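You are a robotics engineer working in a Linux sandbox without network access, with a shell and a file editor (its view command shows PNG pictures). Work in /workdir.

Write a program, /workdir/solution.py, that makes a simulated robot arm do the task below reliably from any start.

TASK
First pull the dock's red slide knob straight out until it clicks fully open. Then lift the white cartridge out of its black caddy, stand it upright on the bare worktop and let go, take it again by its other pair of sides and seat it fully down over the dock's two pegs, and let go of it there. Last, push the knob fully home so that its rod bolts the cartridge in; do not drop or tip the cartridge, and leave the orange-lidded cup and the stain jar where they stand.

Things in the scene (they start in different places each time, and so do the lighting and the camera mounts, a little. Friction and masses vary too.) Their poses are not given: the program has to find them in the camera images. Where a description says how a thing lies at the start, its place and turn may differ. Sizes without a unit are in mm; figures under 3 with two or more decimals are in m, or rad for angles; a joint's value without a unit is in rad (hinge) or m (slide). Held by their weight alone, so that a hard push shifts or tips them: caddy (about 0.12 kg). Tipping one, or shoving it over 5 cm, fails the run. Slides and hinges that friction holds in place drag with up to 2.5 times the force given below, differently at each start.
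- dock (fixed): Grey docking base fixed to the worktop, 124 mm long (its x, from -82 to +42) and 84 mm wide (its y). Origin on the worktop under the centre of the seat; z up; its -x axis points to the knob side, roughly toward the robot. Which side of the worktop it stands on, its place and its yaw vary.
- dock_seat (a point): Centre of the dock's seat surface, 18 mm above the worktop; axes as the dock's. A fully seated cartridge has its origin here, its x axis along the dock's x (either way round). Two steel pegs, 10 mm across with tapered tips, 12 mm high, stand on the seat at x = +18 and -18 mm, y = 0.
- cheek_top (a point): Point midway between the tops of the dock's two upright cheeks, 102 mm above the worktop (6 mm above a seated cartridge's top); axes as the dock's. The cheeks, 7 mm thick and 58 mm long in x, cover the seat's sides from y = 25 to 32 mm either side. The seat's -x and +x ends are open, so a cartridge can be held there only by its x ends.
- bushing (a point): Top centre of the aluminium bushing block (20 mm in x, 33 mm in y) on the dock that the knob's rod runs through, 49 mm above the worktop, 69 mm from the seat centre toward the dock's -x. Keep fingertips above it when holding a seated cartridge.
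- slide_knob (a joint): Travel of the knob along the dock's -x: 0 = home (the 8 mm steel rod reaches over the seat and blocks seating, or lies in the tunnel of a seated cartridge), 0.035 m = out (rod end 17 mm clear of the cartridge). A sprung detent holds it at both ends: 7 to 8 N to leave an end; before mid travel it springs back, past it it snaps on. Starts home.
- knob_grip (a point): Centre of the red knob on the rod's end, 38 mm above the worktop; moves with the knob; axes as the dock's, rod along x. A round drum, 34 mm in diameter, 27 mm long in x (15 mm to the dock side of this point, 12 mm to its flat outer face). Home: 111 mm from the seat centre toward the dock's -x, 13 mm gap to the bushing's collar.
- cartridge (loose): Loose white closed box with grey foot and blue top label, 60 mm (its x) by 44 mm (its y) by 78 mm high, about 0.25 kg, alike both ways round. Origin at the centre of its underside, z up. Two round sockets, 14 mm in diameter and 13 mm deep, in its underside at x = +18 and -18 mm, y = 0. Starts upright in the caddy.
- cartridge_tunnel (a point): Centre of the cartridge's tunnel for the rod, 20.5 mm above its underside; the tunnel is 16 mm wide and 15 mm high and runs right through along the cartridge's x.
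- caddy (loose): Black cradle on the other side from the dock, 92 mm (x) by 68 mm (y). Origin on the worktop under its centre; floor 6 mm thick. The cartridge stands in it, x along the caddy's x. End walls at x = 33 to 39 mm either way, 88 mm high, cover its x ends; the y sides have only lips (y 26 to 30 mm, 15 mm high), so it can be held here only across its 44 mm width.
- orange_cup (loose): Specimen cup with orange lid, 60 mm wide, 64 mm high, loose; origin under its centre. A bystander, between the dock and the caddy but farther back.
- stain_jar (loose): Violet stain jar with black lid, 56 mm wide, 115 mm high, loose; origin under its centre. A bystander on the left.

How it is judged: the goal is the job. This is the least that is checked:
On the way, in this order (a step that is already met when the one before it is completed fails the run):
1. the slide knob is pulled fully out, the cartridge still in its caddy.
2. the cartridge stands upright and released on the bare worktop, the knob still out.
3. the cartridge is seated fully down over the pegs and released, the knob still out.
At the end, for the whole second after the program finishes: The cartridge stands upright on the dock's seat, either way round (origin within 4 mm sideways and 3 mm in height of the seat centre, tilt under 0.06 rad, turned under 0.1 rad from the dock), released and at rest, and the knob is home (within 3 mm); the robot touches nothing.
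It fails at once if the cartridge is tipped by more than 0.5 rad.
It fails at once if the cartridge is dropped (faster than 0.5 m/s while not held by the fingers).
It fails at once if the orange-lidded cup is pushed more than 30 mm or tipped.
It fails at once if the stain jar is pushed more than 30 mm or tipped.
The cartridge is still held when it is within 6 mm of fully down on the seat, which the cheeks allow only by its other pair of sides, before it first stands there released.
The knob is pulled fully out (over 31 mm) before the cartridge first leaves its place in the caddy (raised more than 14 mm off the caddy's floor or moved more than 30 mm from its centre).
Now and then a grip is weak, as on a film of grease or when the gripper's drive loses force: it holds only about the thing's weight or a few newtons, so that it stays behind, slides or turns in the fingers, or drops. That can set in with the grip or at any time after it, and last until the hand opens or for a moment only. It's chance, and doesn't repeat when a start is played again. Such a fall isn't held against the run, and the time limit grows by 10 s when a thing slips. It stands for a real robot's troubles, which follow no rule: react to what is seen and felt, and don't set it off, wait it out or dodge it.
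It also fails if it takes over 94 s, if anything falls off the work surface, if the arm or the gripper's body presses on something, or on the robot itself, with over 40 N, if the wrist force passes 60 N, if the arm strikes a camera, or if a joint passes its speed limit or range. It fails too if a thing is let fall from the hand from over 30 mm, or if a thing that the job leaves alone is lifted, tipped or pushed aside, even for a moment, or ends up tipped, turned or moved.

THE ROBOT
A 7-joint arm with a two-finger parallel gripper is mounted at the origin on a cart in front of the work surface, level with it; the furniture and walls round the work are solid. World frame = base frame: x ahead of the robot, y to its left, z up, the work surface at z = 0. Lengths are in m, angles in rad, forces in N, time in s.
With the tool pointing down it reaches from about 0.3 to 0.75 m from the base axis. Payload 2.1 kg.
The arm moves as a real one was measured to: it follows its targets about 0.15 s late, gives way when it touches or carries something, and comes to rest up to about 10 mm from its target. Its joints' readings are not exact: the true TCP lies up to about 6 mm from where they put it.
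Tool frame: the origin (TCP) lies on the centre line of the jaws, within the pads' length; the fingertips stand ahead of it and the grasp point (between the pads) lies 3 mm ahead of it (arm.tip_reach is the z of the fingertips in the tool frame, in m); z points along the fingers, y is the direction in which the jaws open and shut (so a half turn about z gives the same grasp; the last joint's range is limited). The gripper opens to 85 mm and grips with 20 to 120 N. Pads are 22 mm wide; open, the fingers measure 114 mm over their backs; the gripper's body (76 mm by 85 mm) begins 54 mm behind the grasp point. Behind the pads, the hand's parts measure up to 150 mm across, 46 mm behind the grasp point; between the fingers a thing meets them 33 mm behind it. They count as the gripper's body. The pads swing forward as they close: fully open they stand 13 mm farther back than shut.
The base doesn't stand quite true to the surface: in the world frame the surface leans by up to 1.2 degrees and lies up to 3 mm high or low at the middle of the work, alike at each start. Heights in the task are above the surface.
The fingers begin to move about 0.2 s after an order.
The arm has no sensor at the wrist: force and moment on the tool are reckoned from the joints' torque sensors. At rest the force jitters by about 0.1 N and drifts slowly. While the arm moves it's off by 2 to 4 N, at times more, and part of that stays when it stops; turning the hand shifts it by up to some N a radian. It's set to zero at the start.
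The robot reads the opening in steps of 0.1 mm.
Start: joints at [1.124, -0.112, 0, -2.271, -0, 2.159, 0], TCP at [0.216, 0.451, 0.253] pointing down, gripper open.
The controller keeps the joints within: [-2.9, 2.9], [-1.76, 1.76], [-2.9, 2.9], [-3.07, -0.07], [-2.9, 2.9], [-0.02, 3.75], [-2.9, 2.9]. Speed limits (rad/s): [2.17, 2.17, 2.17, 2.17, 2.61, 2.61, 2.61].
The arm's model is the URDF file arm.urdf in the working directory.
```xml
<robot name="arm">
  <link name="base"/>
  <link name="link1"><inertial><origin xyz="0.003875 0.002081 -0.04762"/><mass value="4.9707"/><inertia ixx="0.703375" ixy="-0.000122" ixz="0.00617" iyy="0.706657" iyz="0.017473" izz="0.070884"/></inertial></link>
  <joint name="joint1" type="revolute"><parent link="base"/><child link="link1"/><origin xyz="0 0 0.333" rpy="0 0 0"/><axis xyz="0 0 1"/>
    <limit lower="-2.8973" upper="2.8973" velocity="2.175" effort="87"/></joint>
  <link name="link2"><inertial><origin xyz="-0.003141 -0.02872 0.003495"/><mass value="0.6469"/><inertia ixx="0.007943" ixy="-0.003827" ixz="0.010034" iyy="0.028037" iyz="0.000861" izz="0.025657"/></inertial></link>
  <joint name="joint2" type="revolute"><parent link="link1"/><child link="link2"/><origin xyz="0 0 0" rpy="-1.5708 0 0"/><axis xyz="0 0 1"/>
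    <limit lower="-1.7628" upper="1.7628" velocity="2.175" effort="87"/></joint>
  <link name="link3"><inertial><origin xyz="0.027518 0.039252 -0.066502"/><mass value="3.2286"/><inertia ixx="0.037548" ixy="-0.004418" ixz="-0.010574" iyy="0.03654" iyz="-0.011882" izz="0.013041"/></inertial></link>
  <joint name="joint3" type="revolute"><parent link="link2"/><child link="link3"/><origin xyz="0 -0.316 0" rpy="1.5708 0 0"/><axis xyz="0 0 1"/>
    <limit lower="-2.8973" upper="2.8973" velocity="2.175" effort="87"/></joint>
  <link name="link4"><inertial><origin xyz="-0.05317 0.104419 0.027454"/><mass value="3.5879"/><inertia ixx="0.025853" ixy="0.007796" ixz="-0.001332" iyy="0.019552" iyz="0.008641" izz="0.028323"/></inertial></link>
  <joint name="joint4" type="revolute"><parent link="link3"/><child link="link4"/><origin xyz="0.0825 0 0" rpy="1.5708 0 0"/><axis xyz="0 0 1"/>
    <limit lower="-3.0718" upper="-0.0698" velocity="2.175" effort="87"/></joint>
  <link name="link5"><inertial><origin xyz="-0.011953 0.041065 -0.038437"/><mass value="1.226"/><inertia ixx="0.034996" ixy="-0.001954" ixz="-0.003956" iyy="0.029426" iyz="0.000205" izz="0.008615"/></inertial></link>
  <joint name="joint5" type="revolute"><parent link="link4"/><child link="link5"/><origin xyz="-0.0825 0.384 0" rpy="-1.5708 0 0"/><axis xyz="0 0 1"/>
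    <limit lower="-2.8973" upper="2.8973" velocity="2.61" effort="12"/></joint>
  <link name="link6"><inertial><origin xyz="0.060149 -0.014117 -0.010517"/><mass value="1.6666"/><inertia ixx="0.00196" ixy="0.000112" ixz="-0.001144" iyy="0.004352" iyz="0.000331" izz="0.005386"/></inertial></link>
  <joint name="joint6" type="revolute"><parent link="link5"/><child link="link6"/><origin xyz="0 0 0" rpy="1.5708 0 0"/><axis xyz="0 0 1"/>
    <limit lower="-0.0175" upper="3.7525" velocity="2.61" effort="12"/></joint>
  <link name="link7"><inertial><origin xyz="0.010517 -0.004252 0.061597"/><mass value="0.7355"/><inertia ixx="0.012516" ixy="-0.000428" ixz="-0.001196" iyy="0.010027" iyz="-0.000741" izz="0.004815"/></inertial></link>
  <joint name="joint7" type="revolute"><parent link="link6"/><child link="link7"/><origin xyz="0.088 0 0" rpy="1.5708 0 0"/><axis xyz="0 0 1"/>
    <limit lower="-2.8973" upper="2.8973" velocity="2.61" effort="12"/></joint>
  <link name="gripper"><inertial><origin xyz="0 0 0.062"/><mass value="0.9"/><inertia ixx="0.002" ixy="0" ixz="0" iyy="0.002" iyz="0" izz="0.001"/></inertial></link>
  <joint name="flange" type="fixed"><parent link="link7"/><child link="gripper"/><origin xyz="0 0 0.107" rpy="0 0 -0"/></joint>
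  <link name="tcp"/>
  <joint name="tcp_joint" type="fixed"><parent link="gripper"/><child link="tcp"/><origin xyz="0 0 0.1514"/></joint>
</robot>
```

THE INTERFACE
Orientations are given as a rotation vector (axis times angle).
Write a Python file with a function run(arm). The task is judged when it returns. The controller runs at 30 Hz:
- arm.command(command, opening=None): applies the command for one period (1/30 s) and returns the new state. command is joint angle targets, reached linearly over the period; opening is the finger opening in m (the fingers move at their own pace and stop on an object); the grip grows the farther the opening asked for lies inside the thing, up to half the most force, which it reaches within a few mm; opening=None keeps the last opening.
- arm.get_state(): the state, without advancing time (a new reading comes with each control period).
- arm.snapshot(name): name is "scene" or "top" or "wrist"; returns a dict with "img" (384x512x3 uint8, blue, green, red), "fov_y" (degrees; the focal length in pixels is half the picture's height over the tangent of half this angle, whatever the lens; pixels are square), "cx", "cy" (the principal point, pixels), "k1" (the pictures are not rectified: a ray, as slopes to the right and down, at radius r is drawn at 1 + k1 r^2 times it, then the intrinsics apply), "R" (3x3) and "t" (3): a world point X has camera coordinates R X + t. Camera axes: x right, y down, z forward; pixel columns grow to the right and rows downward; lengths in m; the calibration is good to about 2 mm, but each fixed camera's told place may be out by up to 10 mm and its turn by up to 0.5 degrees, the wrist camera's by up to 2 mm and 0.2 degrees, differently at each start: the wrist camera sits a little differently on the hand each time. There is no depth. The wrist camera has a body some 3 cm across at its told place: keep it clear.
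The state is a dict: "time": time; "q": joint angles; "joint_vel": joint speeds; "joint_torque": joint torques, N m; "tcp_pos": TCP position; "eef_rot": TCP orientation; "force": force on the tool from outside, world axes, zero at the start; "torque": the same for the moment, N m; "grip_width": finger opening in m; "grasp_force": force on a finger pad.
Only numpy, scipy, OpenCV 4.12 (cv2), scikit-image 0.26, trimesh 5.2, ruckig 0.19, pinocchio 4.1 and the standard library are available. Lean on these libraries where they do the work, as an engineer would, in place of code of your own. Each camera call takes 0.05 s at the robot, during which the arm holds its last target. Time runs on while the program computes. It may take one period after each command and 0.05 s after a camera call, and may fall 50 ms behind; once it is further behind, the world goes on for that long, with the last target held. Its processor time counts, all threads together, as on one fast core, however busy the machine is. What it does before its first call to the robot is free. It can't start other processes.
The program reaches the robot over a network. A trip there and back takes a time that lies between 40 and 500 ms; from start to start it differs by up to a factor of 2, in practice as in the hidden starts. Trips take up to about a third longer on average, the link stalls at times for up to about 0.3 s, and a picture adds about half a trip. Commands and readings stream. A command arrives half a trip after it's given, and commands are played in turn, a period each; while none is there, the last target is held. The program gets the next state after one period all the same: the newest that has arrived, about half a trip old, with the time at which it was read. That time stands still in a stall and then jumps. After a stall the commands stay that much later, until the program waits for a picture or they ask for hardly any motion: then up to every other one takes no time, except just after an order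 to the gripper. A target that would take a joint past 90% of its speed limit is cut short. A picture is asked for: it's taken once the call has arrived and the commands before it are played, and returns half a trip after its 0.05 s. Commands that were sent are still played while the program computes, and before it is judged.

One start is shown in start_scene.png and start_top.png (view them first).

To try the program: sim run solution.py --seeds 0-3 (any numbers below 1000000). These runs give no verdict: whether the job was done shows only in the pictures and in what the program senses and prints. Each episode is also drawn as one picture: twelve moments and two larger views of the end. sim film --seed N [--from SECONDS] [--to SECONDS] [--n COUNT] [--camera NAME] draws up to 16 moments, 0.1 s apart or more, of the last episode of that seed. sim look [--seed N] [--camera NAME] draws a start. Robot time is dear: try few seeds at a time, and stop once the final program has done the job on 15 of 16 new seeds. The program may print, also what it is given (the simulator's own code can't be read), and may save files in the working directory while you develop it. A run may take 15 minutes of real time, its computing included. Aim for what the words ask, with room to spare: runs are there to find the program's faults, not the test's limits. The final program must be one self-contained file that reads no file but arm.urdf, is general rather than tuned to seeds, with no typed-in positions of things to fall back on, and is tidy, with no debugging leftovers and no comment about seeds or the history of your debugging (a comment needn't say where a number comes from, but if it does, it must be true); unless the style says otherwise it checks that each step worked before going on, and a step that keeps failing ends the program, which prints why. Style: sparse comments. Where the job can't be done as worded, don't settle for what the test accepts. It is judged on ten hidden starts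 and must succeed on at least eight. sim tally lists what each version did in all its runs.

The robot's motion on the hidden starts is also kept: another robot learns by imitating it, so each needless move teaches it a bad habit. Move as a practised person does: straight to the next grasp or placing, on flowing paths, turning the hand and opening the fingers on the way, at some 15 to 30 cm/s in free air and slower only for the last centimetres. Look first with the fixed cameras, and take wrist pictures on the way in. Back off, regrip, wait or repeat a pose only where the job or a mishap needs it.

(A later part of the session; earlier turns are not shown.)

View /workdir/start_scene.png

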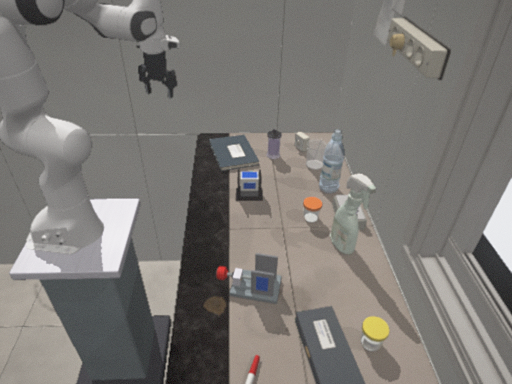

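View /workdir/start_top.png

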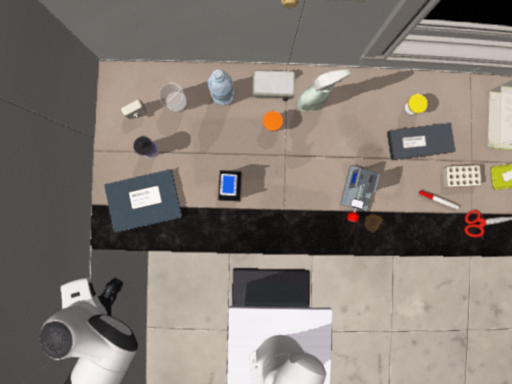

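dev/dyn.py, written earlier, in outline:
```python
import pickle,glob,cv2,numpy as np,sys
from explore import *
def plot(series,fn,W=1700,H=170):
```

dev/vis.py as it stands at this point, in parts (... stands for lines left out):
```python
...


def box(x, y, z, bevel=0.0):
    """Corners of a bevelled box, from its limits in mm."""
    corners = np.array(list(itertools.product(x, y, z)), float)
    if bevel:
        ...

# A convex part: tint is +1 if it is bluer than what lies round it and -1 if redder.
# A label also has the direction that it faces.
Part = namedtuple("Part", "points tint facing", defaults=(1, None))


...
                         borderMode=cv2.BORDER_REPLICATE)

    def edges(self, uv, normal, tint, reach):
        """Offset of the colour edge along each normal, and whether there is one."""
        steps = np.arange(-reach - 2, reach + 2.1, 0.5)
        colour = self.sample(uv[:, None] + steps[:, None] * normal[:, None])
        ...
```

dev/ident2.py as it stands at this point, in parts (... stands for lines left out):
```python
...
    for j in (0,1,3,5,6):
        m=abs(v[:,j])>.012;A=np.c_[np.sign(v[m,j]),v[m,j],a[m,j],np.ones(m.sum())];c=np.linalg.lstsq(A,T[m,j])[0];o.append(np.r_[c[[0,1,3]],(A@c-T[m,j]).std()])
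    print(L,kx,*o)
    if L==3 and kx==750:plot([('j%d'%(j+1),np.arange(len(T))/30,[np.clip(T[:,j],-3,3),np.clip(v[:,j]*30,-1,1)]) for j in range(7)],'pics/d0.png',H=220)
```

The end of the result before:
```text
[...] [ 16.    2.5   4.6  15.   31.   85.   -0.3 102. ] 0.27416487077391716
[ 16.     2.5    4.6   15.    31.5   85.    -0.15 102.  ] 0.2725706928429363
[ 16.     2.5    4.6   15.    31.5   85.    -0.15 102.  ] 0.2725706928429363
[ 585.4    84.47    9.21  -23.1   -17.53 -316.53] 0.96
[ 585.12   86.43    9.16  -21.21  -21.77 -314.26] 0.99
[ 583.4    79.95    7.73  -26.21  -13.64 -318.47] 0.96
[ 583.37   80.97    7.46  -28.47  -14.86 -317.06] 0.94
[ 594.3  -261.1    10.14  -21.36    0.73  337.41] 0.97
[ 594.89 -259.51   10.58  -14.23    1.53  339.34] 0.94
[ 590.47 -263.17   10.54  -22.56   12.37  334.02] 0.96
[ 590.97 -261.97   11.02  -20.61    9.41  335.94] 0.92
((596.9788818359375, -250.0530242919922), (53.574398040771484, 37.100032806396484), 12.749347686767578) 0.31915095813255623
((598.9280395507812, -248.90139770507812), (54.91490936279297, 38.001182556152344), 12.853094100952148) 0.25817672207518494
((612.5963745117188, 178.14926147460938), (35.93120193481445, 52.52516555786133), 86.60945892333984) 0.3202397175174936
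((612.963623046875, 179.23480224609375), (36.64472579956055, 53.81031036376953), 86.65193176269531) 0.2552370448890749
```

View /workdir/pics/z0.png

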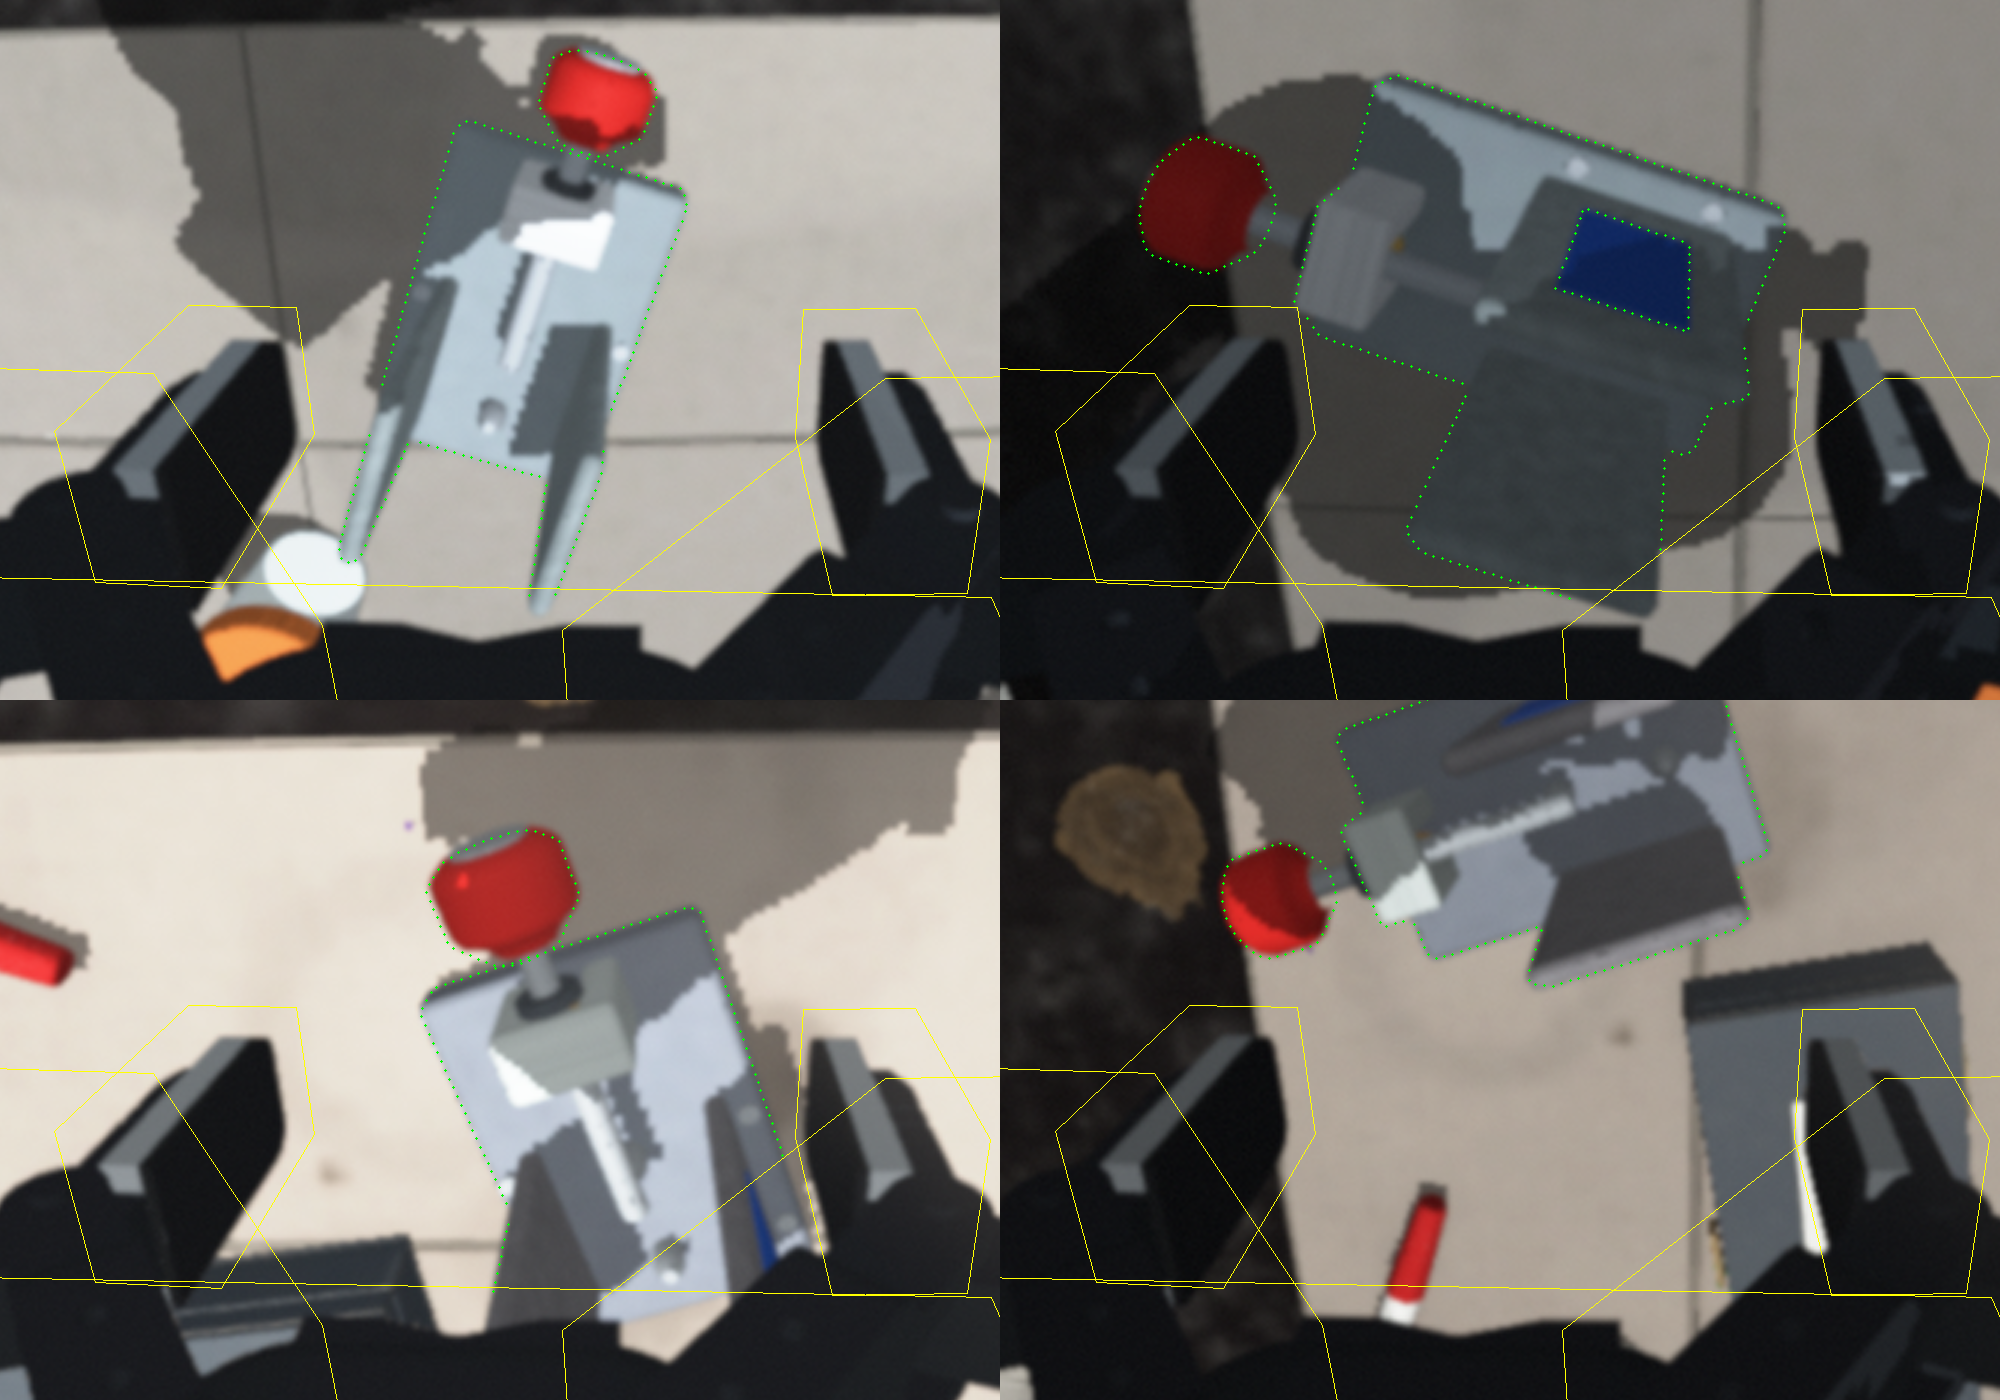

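```bash
cd /workdir; cat > solution.py <<'E'
"""Open the dock's bolt, move the cartridge into the dock with a regrasp, and bolt it in."""
import itertools
from collections import deque, namedtuple

import cv2
import numpy as np
import pinocchio as pin

MM = 1e-3
DT = 1 / 30
X, Y, Z = np.eye(3)

HEIGHT, LENGTH, WIDTH = 0.078, 0.060, 0.044
SEAT, CHEEK_TOP, CADDY_FLOOR = 0.018, 0.102, 0.006
KNOB_WIDTH, KNOB_TRAVEL, KNOB_FACE = 0.034, 0.035, 0.012
FULL_OPEN, FINGER = 0.085, 0.0145
GRIP_HEIGHT = HEIGHT - 0.018
WEIGHT = 2.45
CRUISE, NEAR, CREEP, TURN_RATE = 0.28, 0.16, 0.03, 1.8
TRIES = 4


class Failure(Exception):
    pass


class Slip(Exception):
    pass


# ---------------------------------------------------------------- geometry

def frame(p=(0, 0, 0), yaw=0.0):
    return pin.SE3(pin.exp3(yaw * Z), np.array(p, float))


def apply(pose, points):
    return points @ pose.rotation.T + pose.translation


def nudge(pose, twist):
    return pose * pin.SE3(pin.exp3(twist[3:]), twist[:3].copy())


def wrap(angle, period=2 * np.pi):
    return (angle + period / 2) % period - period / 2


def to_pose(v):
    """Pose from coordinates: position, lean about x and y, yaw."""
    return pin.SE3(pin.exp3(np.array([v[3], v[4], 0.0])) @ pin.exp3(v[5] * Z), v[:3].copy())


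def to_coords(pose):
    up = pose.rotation[:, 2]
    lean = np.array([-up[1], up[0], 0.0]) / np.sinc(np.arccos(min(up[2], 1.0)) / np.pi)
    level = pin.exp3(-lean) @ pose.rotation
    return np.r_[pose.translation, lean[:2], np.arctan2(level[1, 0], level[0, 0])]


def yaw_of(pose):
    return to_coords(pose)[5]


def box(x, y, z, bevel=0.0):
    """Corners of a bevelled box, from its limits in mm."""
    corners = np.array(list(itertools.product(x, y, z)), float)
    inward = np.sign(corners.mean(0) - corners) * bevel
    return np.unique(np.vstack([corners + inward * (1 - axis) for axis in np.eye(3)]), axis=0) * MM


def drum(profile):
    turn = np.linspace(0, 2 * np.pi, 24, endpoint=False)
    return np.array([(x, r * np.cos(a), r * np.sin(a)) for x, r in profile for a in turn]) * MM


# A convex part. Its tint is +1 if it is bluer than its surroundings, -1 if redder.
# A flat label also has the direction in which it faces.
Part = namedtuple("Part", "points tint facing", defaults=(1, None))

DOCK = [Part(box((-82, 42), (-42, 42), (0, 18), 2.5)),
        Part(box((-79, -59), (-16.5, 16.5), (10, 49), 1)),
        *[Part(box((-29, 29), (25 * s, 32 * s), (10, 102), 3)) for s in (-1, 1)],
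        *[Part(box((-15, 15), (32.2 * s,), (33, 86)), 1, s * Y) for s in (-1, 1)]]
KNOB = [Part(drum([(-12, 12), (-8, 17), (6, 17), (14, 9)]), -1)]
LABEL = (0.051, 0.035)
CARTRIDGE = [Part(box((-25.5, 25.5), (-17.5, 17.5), (78.2,)), 1, Z)]
SOLID_CARTRIDGE = [box((-30, 30), (-22, 22), (0, 78))]


def hand_shape(opening):
    half = opening / MM / 2
    shape = [box((-22, 22), (-45, 45), (62, 100))]
    for s in (-1, 1):
        shape.append(box((-12, 12), (s * (half - 2), s * (half + 16)), (0.3 * half - 24, 25)))
        shape.append(np.vstack([box((-19, 19), (s * (half + 3), s * (half + 30)), (22,)),
                                box((-19, 19), (s * 10, s * 80), (62,))]))
    return shape


def knob_at(dock, travel):
    return dock * frame((-0.111 - travel, 0, 0.038))


# ---------------------------------------------------------------- vision

def chroma(bgr):
    """Blue against red, which shadows leave unchanged."""
    return (bgr[..., 0] - bgr[..., 2]) / (bgr[..., 0] + bgr[..., 2] + 4)


def inside(polygon, xy, margin):
    edge = np.roll(polygon, -1, 0) - polygon
    out = np.c_[edge[:, 1], -edge[:, 0]] / (np.linalg.norm(edge, axis=1)[:, None] + 1e-12)
    return (xy @ out.T - (polygon * out).sum(1)).max(1) < margin


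class View:
    def __init__(self, shot):
        self.img = shot["img"]
        self.bgr = self.img.astype(np.float32)
        self.focal = self.img.shape[0] / 2 / np.tan(np.radians(shot["fov_y"]) / 2)
        self.centre = np.array([shot["cx"], shot["cy"]])
        self.k1 = shot["k1"]
        self.from_world = pin.SE3(np.array(shot["R"]), np.array(shot["t"]))
        self.pose = self.from_world.inverse()
        self.hand = None
        self.hidden = []

    def slopes(self, points):
        local = apply(self.from_world, points)
        return local[:, :2] / np.maximum(local[:, 2:], 0.01)

    def project(self, points):
        xy = self.slopes(points)
        r2 = np.minimum((xy ** 2).sum(1, keepdims=True), 2.0)
        return xy * (1 + self.k1 * r2) * self.focal + self.centre

    def at_height(self, pixels, z):
        drawn = xy = (np.atleast_2d(pixels) - self.centre) / self.focal
        for _ in range(6):
            xy = drawn / (1 + self.k1 * (xy ** 2).sum(1, keepdims=True))
        rays = np.c_[xy, np.ones(len(xy))] @ self.pose.rotation.T
        eye = self.pose.translation
        return eye + rays * (z - eye[2]) / rays[:, 2:]

    def hull(self, points):
        xy = self.slopes(points)
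        order = cv2.convexHull(xy.astype(np.float32), returnPoints=False)[:, 0]
        return order, xy[order]

    def hide(self, pose, shape):
        self.hidden += [self.hull(apply(pose, points))[1] for points in shape]

    def patches(self, hue, tolerance, saturation, least):
        """Contours of the patches of one colour."""
        h, s, v = cv2.split(cv2.cvtColor(self.img, cv2.COLOR_BGR2HSV))
        near = abs((h.astype(np.int16) - hue + 90) % 180 - 90) <= tolerance
        mask = (near & (s > saturation) & (v > 45)).astype(np.uint8)
        contours, _ = cv2.findContours(mask, cv2.RETR_EXTERNAL, cv2.CHAIN_APPROX_NONE)
        return [c[:, 0] for c in contours if cv2.contourArea(c) >= least]

    def footprint(self, contour, z):
        """Centre, side lengths and yaw of a patch that lies level at height z."""
        points = self.at_height(contour, z)[:, :2] / MM
        centre, sides, angle = cv2.minAreaRect(points.astype(np.float32))
        yaw = np.radians(angle) + (sides[1] > sides[0]) * np.pi / 2
        return np.r_[np.array(centre) * MM, z], np.sort(sides)[::-1] * MM, wrap(yaw, np.pi)

    def outline(self, pose, parts, spacing):
        """Visible points of a model's outline in its own frame, their image normals and tints."""
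        eye = pose.actInv(self.pose.translation)
        hulls = [self.hull(apply(pose, part.points)) for part in parts]
        found = [np.empty((0, 6))]
        for part, (order, polygon) in zip(parts, hulls):
            covers = list(self.hidden)
            if part.facing is None:
                covers += [hull[1] for other, hull in zip(parts, hulls)
                           if other is not part and other.facing is None]
            else:
                sight = eye - part.points.mean(0)
                if sight @ part.facing < 0.12 * np.linalg.norm(sight):
                    continue
            edge = (np.roll(polygon, -1, 0) - polygon) * self.focal
            length = np.linalg.norm(edge, axis=1)
            ends = np.cumsum(length)
            along = np.arange(spacing / 2, min(ends[-1], 3000), spacing)
            i = np.searchsorted(ends, along)
            u = ((ends[i] - along) / length[i])[:, None]
            points = part.points[order[i]] * u + part.points[np.roll(order, -1)[i]] * (1 - u)
            normal = np.c_[edge[i, 1], -edge[i, 0]] / length[i, None]
            world = apply(pose, points)
            xy, uv = self.slopes(world), self.project(world)
            keep = ((uv > 5) & (uv < np.array(self.img.shape[1::-1]) - 6)).all(1)
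            for cover in covers:
                keep &= ~inside(cover, xy, 1.5 / self.focal)
            found.append(np.c_[points, normal, np.full(len(i), part.tint)][keep])
        found = np.vstack(found)
        return found[:, :3], found[:, 3:5], found[:, 5]

    def across(self, uv, normal, steps):
        at = (uv[:, None] + steps[:, None] * normal[:, None]).astype(np.float32)
        return cv2.remap(self.bgr, at[..., 0], at[..., 1], cv2.INTER_LINEAR,
                         borderMode=cv2.BORDER_REPLICATE)

    def edges(self, uv, normal, tint, reach):
        """Offset of the colour edge along each normal, and whether there is one."""
        steps = np.arange(-reach - 2, reach + 2.1, 0.5)
        colour = self.across(uv, normal, steps)
        tone = chroma(colour) * tint[:, None]
        light = colour.sum(2)
        drop = (tone[:, 2:-6] - tone[:, 6:-2]) * (np.minimum(light[:, :-8], light[:, 8:]) > 70)
        best = np.argmax(drop * (1 - 0.5 * (steps[4:-4] / reach) ** 2), axis=1)
        rows = np.arange(len(uv))
        halfway = chroma((colour[rows, best] + colour[rows, best + 8]) / 2) * tint
        over = tone[rows[:, None], best[:, None] + np.arange(9)] - halfway[:, None]
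        k = np.clip((over > 0).sum(1) - 1, 0, 7)
        rest = over[rows, k] / np.maximum(over[rows, k] - over[rows, k + 1], 1e-4)
        return steps[best + k] + 0.5 * np.clip(rest, 0, 1), drop[rows, best] > 0.025

    def contrast(self, parts, pose):
        points, normal, tint = self.outline(pose, parts, 2.0)
        if not len(points):
            return 0.0
        tone = chroma(self.across(self.project(apply(pose, points)), normal, np.array([-2, 2])))
        return np.clip((tone[:, 0] - tone[:, 1]) * tint / 0.1, -1, 1).mean()

    def fit(self, parts, guess, spread, reaches=(10, 6, 3, 2), spacing=4.0):
        """The pose near a guess that lays a model's outline on the colour edges, and the
        share of the outline that it explains. The spread is the guess's, in mm and mrad."""
        spread = np.array(spread) * MM
        twist, share = np.zeros(6), 0.0
        for reach in reaches:
            pose = nudge(guess, twist)
            points, normal, tint = self.outline(pose, parts, spacing)
            if len(points) < 10:
                return guess, 0.0
            uv = self.project(apply(pose, points))
            offset, seen = self.edges(uv, normal, tint, reach)
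            moved = [self.project(apply(nudge(guess, twist + 1e-5 * d), points)) for d in np.eye(6)]
            slope = ((np.array(moved) - uv) * normal).sum(2).T[seen] / 1e-5 * spread
            miss, step = offset[seen], np.zeros(6)
            for scale in np.geomspace(reach, max(0.5, reach / 4), 5):
                weight = 1 / (1 + ((miss - slope @ step) / scale) ** 2) ** 2
                step = np.linalg.solve(slope.T * weight @ slope + np.eye(6),
                                       slope.T * weight @ miss - twist / spread)
            twist = twist + step * spread
            share = (abs(miss - slope @ step) < 1).sum() / len(points)
        return nudge(guess, twist), share


def red_spots(view, z):
    """Centres of the red patches that have about the knob's size, if at height z."""
    prints = [view.footprint(c, z) for c in view.patches(0, 6, 150, 20)]
    return [centre for centre, sides, _ in prints if sides[0] < 0.06 and sides[1] > 0.015]


def nearest_spot(view, point, within):
    spots = [s for s in red_spots(view, point[2]) if np.linalg.norm(s - point) < within]
    return min(spots, key=lambda s: np.linalg.norm(s - point), default=None)


def find_dock(top):
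    guesses = [frame(spot, yaw) * knob_at(frame(), 0).inverse()
               for spot in red_spots(top, 0.038) if np.linalg.norm(spot) < 0.75
               for yaw in np.arange(-0.9, 0.91, 0.12)]
    if not guesses:
        return None
    best = max(guesses, key=lambda pose: top.contrast(DOCK[:4], pose))
    dock, share = top.fit(DOCK, best, (10, 10, 1, 3, 3, 100), (4, 3, 2), 2.0)
    return dock if share > 0.5 else None


def find_cartridge(view, z):
    """The upright cartridge, by its top label, with its underside at about height z."""
    found = []
    for contour in view.patches(112, 12, 120, 50):
        centre, sides, yaw = view.footprint(contour, z + HEIGHT)
        if np.all(abs(np.log((sides + 1e-6) / LABEL)) < 0.35):
            guess = frame(centre - HEIGHT * Z, yaw)
            found.append(view.fit(CARTRIDGE, guess, (10, 10, 10, 10, 10, 100), spacing=2.0))
    pose, share = max(found, key=lambda f: f[1], default=(None, 0))
    return pose if share > 0.6 else None


def find_cup(top):
    prints = [top.footprint(c, 0.064) for c in top.patches(14, 8, 150, 100)]
    lids = [centre for centre, sides, _ in prints if np.all(abs(sides - 0.058) < 0.014)]
    return [centre for centre in lids if np.linalg.norm(centre) < 0.9]


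# ---------------------------------------------------------------- motion

class Stroke:
    """A straight move with smooth ramps. Strokes overlap in time and add up."""

    def __init__(self, delta, speed, start):
        distance = np.linalg.norm(delta[:3])
        turn = np.linalg.norm(delta[3:]) / TURN_RATE
        self.ramp = np.clip(np.sqrt(max(min(distance, speed ** 2 / 0.5) / 0.7, turn / 4)), 0.15, 0.4)
        self.cruise = max(distance / speed, turn, self.ramp)
        self.delta, self.start = delta, start
        self.end = start + self.cruise + self.ramp

    def at(self, t):
        def run_up(t):
            u = min(max(t / self.ramp, 0.0), 1.0)
            return self.ramp * (u ** 3 - u ** 4 / 2) + max(t - self.ramp, 0.0)
        t -= self.start
        return self.delta * (run_up(t) - run_up(t - self.cruise)) / self.cruise


class Robot:
    """Drives the hand frame: the tool frame turned over, so that its z points up."""
    TURN_OVER = pin.SE3(np.diag([1.0, -1.0, -1.0]), np.zeros(3))
    # The arm acts as a joint spring plus a Cartesian spring at the flange, against dry friction.
    JOINT_SPRING = np.diag([40.0, 30, 50, 25, 35, 25, 10])
    FLANGE_SPRING = np.diag([750.0, 750, 750, 15, 15, 15])
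    FRICTION = np.array([0.9, 1.55, 0.45, 0.65, 0.9, 0.83, 0.4])
    BIAS = np.array([0, -0.9, 0.15, 0.6, 0, 0.27, 0])
    TRIM_LIMIT = np.array([0.008] * 3 + [0.02] * 3)
    MAX_STEP = 0.85 * DT * np.array([2.17] * 4 + [2.61] * 3)

    def __init__(self, arm):
        self.model = pin.buildModelFromUrdf("arm.urdf")
        self.data = self.model.createData()
        self.tcp, self.flange = map(self.model.getFrameId, ("tcp", "gripper"))
        self.arm = arm
        self.state = arm.get_state()
        self.q = np.array(self.state["q"])
        self.sent = self.q.copy()
        self.base = to_coords(self.hand)
        self.strokes = []
        self.clock = 0.0
        self.opening = FULL_OPEN
        self.mount = None
        self.lag = 7
        self.history = deque([(self.q, self.base)] * 40, maxlen=40)
        self.forces = deque([np.zeros(3)], maxlen=8)
        self.drag, self.trim, self.error = np.zeros(7), np.zeros(6), np.zeros(6)
        self.trimming = np.ones(6)
        self.load = 0.0
        self.held_width = None

    @property
    def hand(self):
        return pin.SE3(pin.exp3(np.array(self.state["eef_rot"])),
                       np.array(self.state["tcp_pos"])) * self.TURN_OVER

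    @property
    def goal(self):
        return self.base + sum(s.delta for s in self.strokes)

    @property
    def force(self):
        return np.mean(list(self.forces)[-2:], axis=0)

    def jacobian(self, q, link):
        return pin.computeFrameJacobian(self.model, self.data, q, link, pin.LOCAL_WORLD_ALIGNED)

    def solve(self, hand):
        tool, q = hand * self.TURN_OVER, self.q.copy()
        for _ in range(3):
            jacobian = np.vstack([self.jacobian(q, self.tcp), np.eye(7)[2]])
            now = pin.updateFramePlacement(self.model, self.data, self.tcp)
            miss = np.r_[tool.translation - now.translation,
                         pin.log3(tool.rotation @ now.rotation.T), -q[2]]
            q += np.linalg.solve(jacobian, miss)
        if np.any((q < self.model.lowerPositionLimit + 0.03) | (q > self.model.upperPositionLimit - 0.03)):
            raise Failure("the path leaves the arm's range")
        return q

    def step(self):
        self.clock += DT
        wanted = self.base + sum(s.at(self.clock) for s in self.strokes)
        self.base = self.base + sum(s.delta for s in self.strokes if s.end <= self.clock)
        self.strokes = [s for s in self.strokes if s.end > self.clock]
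        q = self.solve(to_pose(wanted))
        velocity, self.q = (q - self.q) / DT, q
        self.history.appendleft((q, wanted))

        # The link's delay varies, so the error is taken to the nearest of the recent targets.
        recent = list(self.history)[self.lag - 1:self.lag + 7]
        here = to_coords(self.hand)
        misses = np.array([v for _, v in recent]) - here
        misses[:, 5] = wrap(misses[:, 5])
        best = np.argmin(np.linalg.norm(misses * [1, 1, 1, 0, 0, 0.05], axis=1))
        self.error = misses[best]
        behind = recent[best][0] - self.state["q"]

        tcp, flange = self.jacobian(q, self.tcp), self.jacobian(q, self.flange)
        calm = 1 / (1 + (np.linalg.norm((tcp @ velocity)[:2]) / 0.06) ** 2)
        self.trim += DT * self.trimming * (2.2 * calm * np.clip(self.error, -self.TRIM_LIMIT / 2, self.TRIM_LIMIT / 2)
                                           - (1 - calm) * self.trim)
        self.trim = np.clip(self.trim, -self.TRIM_LIMIT, self.TRIM_LIMIT)
        self.drag += 0.5 * (np.tanh(velocity / 0.012 + np.clip(behind / 0.004, -1.5, 1.5)) - self.drag)
        torque = 0.85 * self.FRICTION * self.drag + self.BIAS + tcp[2] * self.load
        stiffness = self.JOINT_SPRING + flange.T @ self.FLANGE_SPRING @ flange
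        target = q + np.linalg.solve(stiffness, torque) + np.linalg.pinv(tcp) @ self.trim
        self.sent = self.sent + np.clip(target - self.sent, -self.MAX_STEP, self.MAX_STEP)
        self.state = self.arm.command(self.sent, self.opening)
        self.forces.append(np.array(self.state["force"]))
        if self.held_width and self.state["grip_width"] < self.held_width - 0.004:
            self.held_width, self.load = None, 0.0
            raise Slip("it slid out of the fingers")

    def look(self, camera="wrist"):
        before = self.state["time"]
        view = View(self.arm.snapshot(camera))
        self.state = self.arm.get_state()
        view.took = self.state["time"] - before
        self.history.extendleft([self.history[0]] * round(view.took / DT))
        if camera == "wrist":
            if self.mount is None:
                self.mount = view.from_world * self.hand
            view.hand = view.pose * self.mount
            view.hide(view.hand, hand_shape(self.state["grip_width"]))
        return view

    def delta_to(self, pose):
        return to_coords(pose) - self.goal

    def shift(self, delta, speed, start=None):
        delta = np.r_[delta, np.zeros(6 - len(delta))]
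        stroke = Stroke(delta, speed, self.clock if start is None else max(start, self.clock))
        self.strokes.append(stroke)
        return stroke

    def then(self, delta, speed):
        """Blend a stroke onto the end of the last one."""
        last = max(self.strokes, key=lambda s: s.end, default=None)
        stroke = self.shift(delta, speed)
        if last:
            start = max(last.end - min(last.ramp, stroke.ramp), self.clock)
            stroke.end += start - stroke.start
            stroke.start = start
        return stroke

    def time_at(self, stroke, distance):
        times = np.arange(stroke.start, stroke.end, DT)
        return next((t for t in times if np.linalg.norm(stroke.at(t)[:3]) >= distance), stroke.end)

    def play(self, until=None, stop=lambda: False):
        """Follow the strokes to their end or to a given time; true if stopped sooner."""
        until = max((s.end for s in self.strokes), default=0) if until is None else until
        while self.clock < until:
            self.step()
            if stop():
                return True
        return False

    def wait(self, done, seconds):
        return done() or self.play(self.clock + seconds, done)

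    def halt(self):
        """Brake from the present target."""
        now, before = self.history[0][1], self.history[1][1]
        self.base, self.strokes = now, []
        brake = Stroke((now - before) / DT * 0.2, 1.0, self.clock - 0.2)
        brake.ramp, brake.cruise, brake.end = 0.2, 0.2, self.clock + 0.2
        self.base = now - brake.at(self.clock)
        self.strokes.append(brake)

    def relax(self, direction):
        """Take back what the target has run ahead of the hand along a direction."""
        self.base, self.strokes = self.history[0][1], []
        self.shift(direction * ((self.hand.translation - self.base[:3]) @ direction), NEAR)

    def grip(self, width):
        self.opening = width - 0.012
        widths = deque(maxlen=3)

        def closed():
            widths.append(self.state["grip_width"])
            return len(widths) == 3 and np.ptp(widths) < 0.0004 and widths[-1] < width + 0.004
        self.trimming = np.zeros(6)
        self.wait(closed, 1.5)
        self.trimming = np.ones(6)
        if abs(self.state["grip_width"] - width) > 0.004:
            raise Slip("the fingers closed to %.0f mm" % (self.state["grip_width"] / MM))

    def release(self, opening):
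        width = self.state["grip_width"]
        self.held_width, self.opening = None, opening
        if not self.wait(lambda: self.state["grip_width"] > min(width + 0.004, opening - 0.002), 2.0):
            raise Failure("the fingers do not open")
        self.load, self.trimming = 0.0, np.ones(6)

    def lower(self, up, gap):
        """Lower what is held by about the gap, until it rests on something; true if it does."""
        self.then(-up * max(gap - 0.007, 0.0), NEAR)
        creep = self.then(-up * 0.025, CREEP)
        free = np.median(self.forces, axis=0) @ up

        def resting():
            push = self.force @ up - free
            if self.clock > creep.start or push > 4:
                self.trimming = np.array([1, 1, 0, 1, 1, 1.0])
            return push > 12 or (push > 4 and self.error[:3] @ up < -0.002)
        rests = self.play(stop=resting) or self.wait(resting, 0.4)
        self.relax(up)
        return rests


# ---------------------------------------------------------------- the job

class Job:
    def __init__(self, arm):
        self.robot = Robot(arm)
        self.dock = self.cartridge = self.caddy = self.cups = self.top_error = None
        self.travel = 0.0

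    def say(self, text):
        print("%5.1f s  %s" % (self.robot.state["time"], text))

    def repeat(self, name, attempt):
        for _ in range(TRIES):
            try:
                return attempt()
            except Slip as slip:
                self.say("%s: %s" % (name, slip))
        raise Failure("could not %s in %d tries" % (name, TRIES))

    def survey(self):
        robot = self.robot
        top, wrist = robot.look("top"), robot.look()
        robot.lag = round((0.11 + min(top.took, wrist.took)) / DT)
        self.dock, self.cups = find_dock(top), find_cup(top)
        self.cartridge = find_cartridge(top, CADDY_FLOOR)
        if self.dock is None or self.cartridge is None:
            raise Slip("the dock or the cartridge is not in sight")

    def hop(self, pose, clear, opening=None):
        """Rise, and once clear cross over to a pose."""
        robot = self.robot
        delta = robot.delta_to(pose)
        start = None
        if delta[2] > 0:
            start = robot.time_at(robot.shift(delta[2] * Z, CRUISE), clear)
            delta[2] = 0
        cross = robot.shift(delta, CRUISE, start)
        if opening is not None:
            robot.play(cross.start)
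            robot.opening = opening
        robot.play()

    def reach_down(self, pose):
        """Line up with a pose on the way down to it."""
        robot = self.robot
        delta = robot.delta_to(pose)
        down = pose.rotation[:, 2] * delta[2]
        delta[:3] -= down
        side = robot.shift(delta, NEAR)
        robot.shift(down, NEAR, side.end - 0.45)
        robot.play()
        robot.wait(lambda: np.linalg.norm(robot.hand.translation - pose.translation) < 0.012, 1.0)

    def refit_dock(self, view, spread):
        guess = self.dock.copy()
        knob = knob_at(guess, self.travel).translation
        spot = nearest_spot(view, knob, 0.04)
        if spot is not None and np.linalg.norm(spot - knob) > 0.005:
            guess.translation += spot - knob
        dock, share = view.fit(DOCK, guess, spread)
        if share < 0.7:
            dock, share = max((dock, share), view.fit(DOCK, self.dock, spread, (14, 10, 6, 3, 2)),
                              key=lambda f: f[1])
        self.say("dock %s %.2f" % (np.round(to_coords(dock) / MM, 1), share))
        if share < 0.5:
            raise Slip("the dock is not clearly seen")
        self.dock = dock

    def read_knob(self, view):
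        spot = nearest_spot(view, knob_at(self.dock, KNOB_TRAVEL / 2).translation, 0.04)
        if spot is None:
            raise Slip("the knob is not in sight")
        guess = knob_at(self.dock, -0.111 - self.dock.actInv(spot)[0])
        knob, _ = view.fit(KNOB, guess, (5, 3, 1, 1, 1, 1), (8, 4, 2))
        self.travel = -0.111 - self.dock.actInv(knob.translation)[0]
        self.say("knob at %.1f mm" % (self.travel / MM))

    def sight_dock(self):
        robot = self.robot
        delta = robot.delta_to(knob_at(self.dock, 0) * frame((0.015, 0, 0.13)))
        cross = robot.shift(delta * [1, 1, 0, 1, 1, 1], CRUISE)
        robot.shift(delta[2] * Z, NEAR, cross.end - 0.7)
        robot.play()
        coarse = self.dock.translation.copy()
        self.refit_dock(robot.look(), (10, 10, 8, 20, 20, 80))
        self.top_error = self.dock.translation - coarse

    def pull_knob(self):
        robot = self.robot
        out = -self.dock.rotation[:, 0]
        robot.opening = KNOB_WIDTH + 0.026
        self.reach_down(knob_at(self.dock, self.travel) * frame((-0.001, 0, 0.005)))
        try:
            robot.grip(KNOB_WIDTH)
            start, free, left = robot.hand.translation, robot.force, KNOB_TRAVEL - self.travel

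            def moved():
                return (robot.hand.translation - start) @ out

            def done():
                return (moved() > left - 0.003 or (free - robot.force) @ out > 30
                        or robot.state["grip_width"] < KNOB_WIDTH - 0.005)
            robot.trimming = np.array([0, 0, 1, 1, 1, 1.0])
            robot.shift(out * (left + 0.004), 0.07)
            if not (robot.play(stop=done) or robot.wait(done, 0.3)):
                robot.shift(out * 0.04, CREEP)
                robot.play(stop=done)
            robot.relax(out)
        finally:
            robot.release(KNOB_WIDTH + 0.026)
        self.read_knob(robot.look())
        if self.travel < KNOB_TRAVEL - 0.003:
            raise Slip("the knob is not fully out")

    def grasp_pose(self, yaw):
        """The grasp on the cartridge, of those a half turn apart, nearest to a hand yaw."""
        turn = np.pi / 2 * round((yaw - yaw_of(self.cartridge)) / (np.pi / 2))
        return self.cartridge * frame(GRIP_HEIGHT * Z, turn)

    def standing(self, pose):
        """A pose set square to the worktop, whose lean the dock shows."""
        coords = to_coords(pose)
        coords[3:5] = to_coords(self.dock)[3:5]
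        return to_pose(coords)

    def see_cartridge(self, view):
        guess = find_cartridge(view, self.cartridge.translation[2])
        if guess is None:
            guess = self.cartridge
        top = frame(HEIGHT * Z)
        guess = self.standing(guess * top) * top.inverse()
        pose, share = view.fit(CARTRIDGE, guess, (10, 10, 10, 1, 1, 100))
        self.say("cart %s %.2f" % (np.round(to_coords(pose) / MM, 1), share))
        if share < 0.6:
            raise Failure("the cartridge is not seen standing upright")
        self.cartridge = pose

    def see_held(self, view, held):
        """The cartridge's pose in the hand."""
        fits = []
        for slid in (0, 0.012, 0.024):
            fits.append(view.fit(CARTRIDGE, view.hand * frame(-slid * Z) * held,
                                 (5, 5, 10, 15, 15, 15), (14, 8, 4, 2)))
            if fits[-1][1] > 0.8:
                break
        pose, share = max(fits, key=lambda f: f[1])
        self.say("held %s %.2f" % (np.round(to_coords(view.hand.actInv(pose)) / MM, 1), share))
        if share < 0.6:
            raise Slip("the cartridge has moved in the fingers")
        return view.hand.actInv(pose)

    def take(self, grasp, width):
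        robot = self.robot
        self.reach_down(grasp)
        robot.grip(width)
        robot.held_width, robot.load = width, WEIGHT
        return grasp.actInv(self.cartridge)

    def free_spot(self):
        """A place on the worktop beside the caddy with room for the open hand to turn."""
        side = np.sign(self.caddy.actInv(self.dock.translation)[1])
        grid = np.array([(x, side * y, 0) for x in np.arange(-0.1, 0.051, 0.005)
                         for y in np.arange(0.12, 0.2, 0.005)])
        spots = apply(self.caddy, grid)
        things = [(cup + self.top_error, 0.115) for cup in self.cups]
        things += [(self.dock.act(x * X), 0.125) for x in (0.02, -0.05, -0.13)]
        crowding = sum(np.maximum(room - np.linalg.norm((spots - p)[:, :2], axis=1), 0)
                       for p, room in things)
        return grid[np.argmin(10 * crowding + np.linalg.norm(grid, axis=1))]

    def unload(self):
        robot = self.robot
        yaw = wrap(yaw_of(self.cartridge), np.pi)
        self.hop(self.grasp_pose(yaw) * frame(0.085 * Z), 0.04, WIDTH + 0.028)
        self.see_cartridge(robot.look())
        self.caddy = self.caddy or self.cartridge * frame(-CADDY_FLOOR * Z)
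        up = self.caddy.rotation[:, 2]
        held = self.take(self.grasp_pose(yaw), WIDTH)
        robot.shift(0.055 * up, NEAR)
        robot.play()
        held = self.see_held(robot.look(), held)
        spot = self.free_spot()
        out = robot.shift(self.caddy.rotation @ (spot * Y), CRUISE)
        clear = robot.time_at(out, 0.06)
        robot.shift(self.caddy.rotation @ (spot * X), NEAR, clear)
        gap = self.caddy.actInv((to_pose(robot.goal) * held).translation)[2]
        robot.play(clear)
        rests = robot.lower(up, gap)
        self.cartridge = robot.hand * held
        self.say("set down %s at %.1f" % (rests, self.caddy.actInv(self.cartridge.translation)[2] / MM))
        robot.release(FULL_OPEN)

    def seat(self):
        robot = self.robot
        side = np.sign(self.dock.actInv(self.cartridge.translation)[1])
        yaw = wrap(yaw_of(self.cartridge), np.pi) + side * np.pi / 2
        self.hop(self.grasp_pose(yaw) * frame(0.04 * Z), 0.02)
        self.see_cartridge(robot.look())
        held = self.take(self.grasp_pose(yaw), LENGTH)

        def over_seat(height):
            flip = np.pi * round((yaw - yaw_of(held.inverse()) - yaw_of(self.dock)) / np.pi)
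            return self.dock * frame(height * Z, flip) * held.inverse()
        self.hop(over_seat(CHEEK_TOP + 0.028), 0.05)
        view = robot.look()
        held = self.see_held(view, held)
        view.hide(view.hand * held, SOLID_CARTRIDGE)
        self.refit_dock(view, (5, 5, 1.5, 3, 3, 15))
        up = self.dock.rotation[:, 2]
        delta = robot.delta_to(over_seat(CHEEK_TOP + 0.028))
        robot.shift(delta, CREEP)
        robot.shift(-0.023 * up, 0.05)
        robot.play(robot.clock + 0.45)

        def off():
            return self.dock.actInv((robot.hand * held).translation)
        robot.wait(lambda: np.all(abs(off()[:2]) < [0.002, 0.0015]), 1.5)
        self.say("entering %s" % np.round(off() / MM, 1))
        rests = robot.lower(up, CHEEK_TOP + 0.005 - SEAT)
        self.say("seated %s %s" % (rests, np.round(off() / MM, 1)))
        robot.release(LENGTH + 0.018)
        robot.look()

    def push_knob(self):
        robot = self.robot
        inward = self.dock.rotation[:, 0]
        turn = np.pi / 2 * round((robot.goal[5] - yaw_of(self.dock)) / (np.pi / 2))
        behind = knob_at(self.dock, self.travel) * frame((-KNOB_FACE - FINGER - 0.012, 0, 0.012), turn)
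        rise = robot.shift(0.055 * Z, CRUISE)
        delta = robot.delta_to(behind)
        cross = robot.shift(delta * [1, 1, 0, 1, 1, 1], CRUISE, robot.time_at(rise, 0.04))
        robot.shift(delta[2] * Z, NEAR, cross.end - 0.4)
        robot.play(robot.time_at(cross, 0.04))
        robot.opening = 0.0
        robot.then(inward * (0.012 + self.travel + 0.005), 0.07)
        robot.play()
        robot.wait(lambda: False, 0.3)
        self.say("pushed %s" % np.round(self.dock.actInv(robot.hand.translation) / MM, 1))
        robot.shift(-0.02 * inward, NEAR)
        robot.then(0.08 * Z, NEAR)
        robot.play()
        view = robot.look()
        self.read_knob(view)

    def do(self):
        self.repeat("find the dock and the cartridge", self.survey)
        self.repeat("locate the dock", self.sight_dock)
        self.cartridge = self.standing(frame(self.top_error) * self.cartridge)
        self.repeat("pull the knob out", self.pull_knob)
        self.unload()
        self.seat()
        self.push_knob()


def run(arm):
    cv2.setNumThreads(1)
    job = Job(arm)
    try:
        job.do()
        job.say("done")
    except Failure as failure:
        job.say("stopped: %s" % failure)
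E
cat > dev/surr.py <<'E'
import sys;sys.path[:0]=['.','dev']
from solution import *
from dyn import plot
from collections import deque
class Fake:
    def __init__(s,fs=1,delay=3,load=0):
        s.m=pin.buildModelFromUrdf('arm.urdf');s.d=s.m.createData();s.q=np.array([1.124,-.112,0,-2.271,0,2.159,0]);s.v=np.zeros(7);s.t=0;s.c=s.q.copy()
        s.Q=deque([s.q.copy()]*delay);s.f=np.array([.9,1.6,.45,.65,1.2,.83,.4])*fs;s.fr=np.zeros(7);s.load=load
    def get_state(s):
        pin.framesForwardKinematics(s.m,s.d,s.q);T=s.d.oMf[s.m.getFrameId('tcp')]
        return dict(time=s.t,q=s.q.copy(),tcp_pos=T.translation.copy(),eef_rot=pin.log3(T.rotation),force=np.zeros(3),grip_width=.085)
    def command(s,q,o):
        s.Q.append(q.copy());n=s.Q.popleft();h=DT/8
        for i in range(8):
            c=s.c+(n-s.c)*(i+1)/8;J=pin.computeFrameJacobian(s.m,s.d,s.q,s.m.getFrameId('gripper'),pin.LOCAL_WORLD_ALIGNED)
            K=Robot.JOINT_SPRING+J.T@Robot.FLANGE_SPRING@J;D=np.diag([4,6,5,5,3,2,1.])+J.T@np.diag([37,37,37,2,2,2.])@J+np.diag([2,1,1,1.3,.3,.2,.1])
            M=pin.crba(s.m,s.d,s.q);M=np.triu(M)+np.triu(M,1).T+np.eye(7)*.08
            A=np.linalg.inv(M+h*D);v=A@(M@s.v+h*(K@(c-s.q)-np.array([0,-.92,.2,.62,0,.27,0])-J[2]*s.load-s.fr))
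            for it in range(6):
                for j in range(7):
                    f=np.clip(s.fr[j]+v[j]/(A[j,j]*h),-s.f[j],s.f[j]);v-=A[:,j]*h*(f-s.fr[j]);s.fr[j]=f
            s.v=v;s.q=s.q+h*v
        s.c=n;s.t+=DT;return s.get_state()
S=[]
for fs,dl in((1,3),(.75,4),(1.3,4),(1,8)):
    a=Fake(fs,dl);r=Robot(a);r.lag=dl+4;L=[];st=r.step
    def step():st();L.append(r.error.copy())
    r.step=step
    r.shift(r.delta_to(frame((.48,-.25,.17),.3)),CRUISE);r.play();r.wait(lambda:0,.15)
    r.shift(np.array([.008,-.01,0]),NEAR);r.shift(-.125*Z,NEAR);r.play();r.wait(lambda:0,.7)
    r.shift(.15*Z,CRUISE);r.shift(np.array([.1,.4,0,0,0,-1.8]),CRUISE,r.clock+.3);r.play();r.wait(lambda:0,.15)
    r.shift(np.array([.004,-.004,0,.01,0,0]),CREEP);r.shift(-.023*Z,.05);r.then(-.08*Z,NEAR);r.play();r.wait(lambda:0,2)
    L=np.array(L)*1e3;t=np.arange(len(L))/30
    S+=[('pos %s %s'%(fs,dl),t,np.clip(L[:,:3].T,-6,6)),('rot',t,np.clip(L[:,3:].T,-25,25))]
plot(S,'pics/d0.png')
E
python dev/surr.py
```

View /workdir/pics/d0.png

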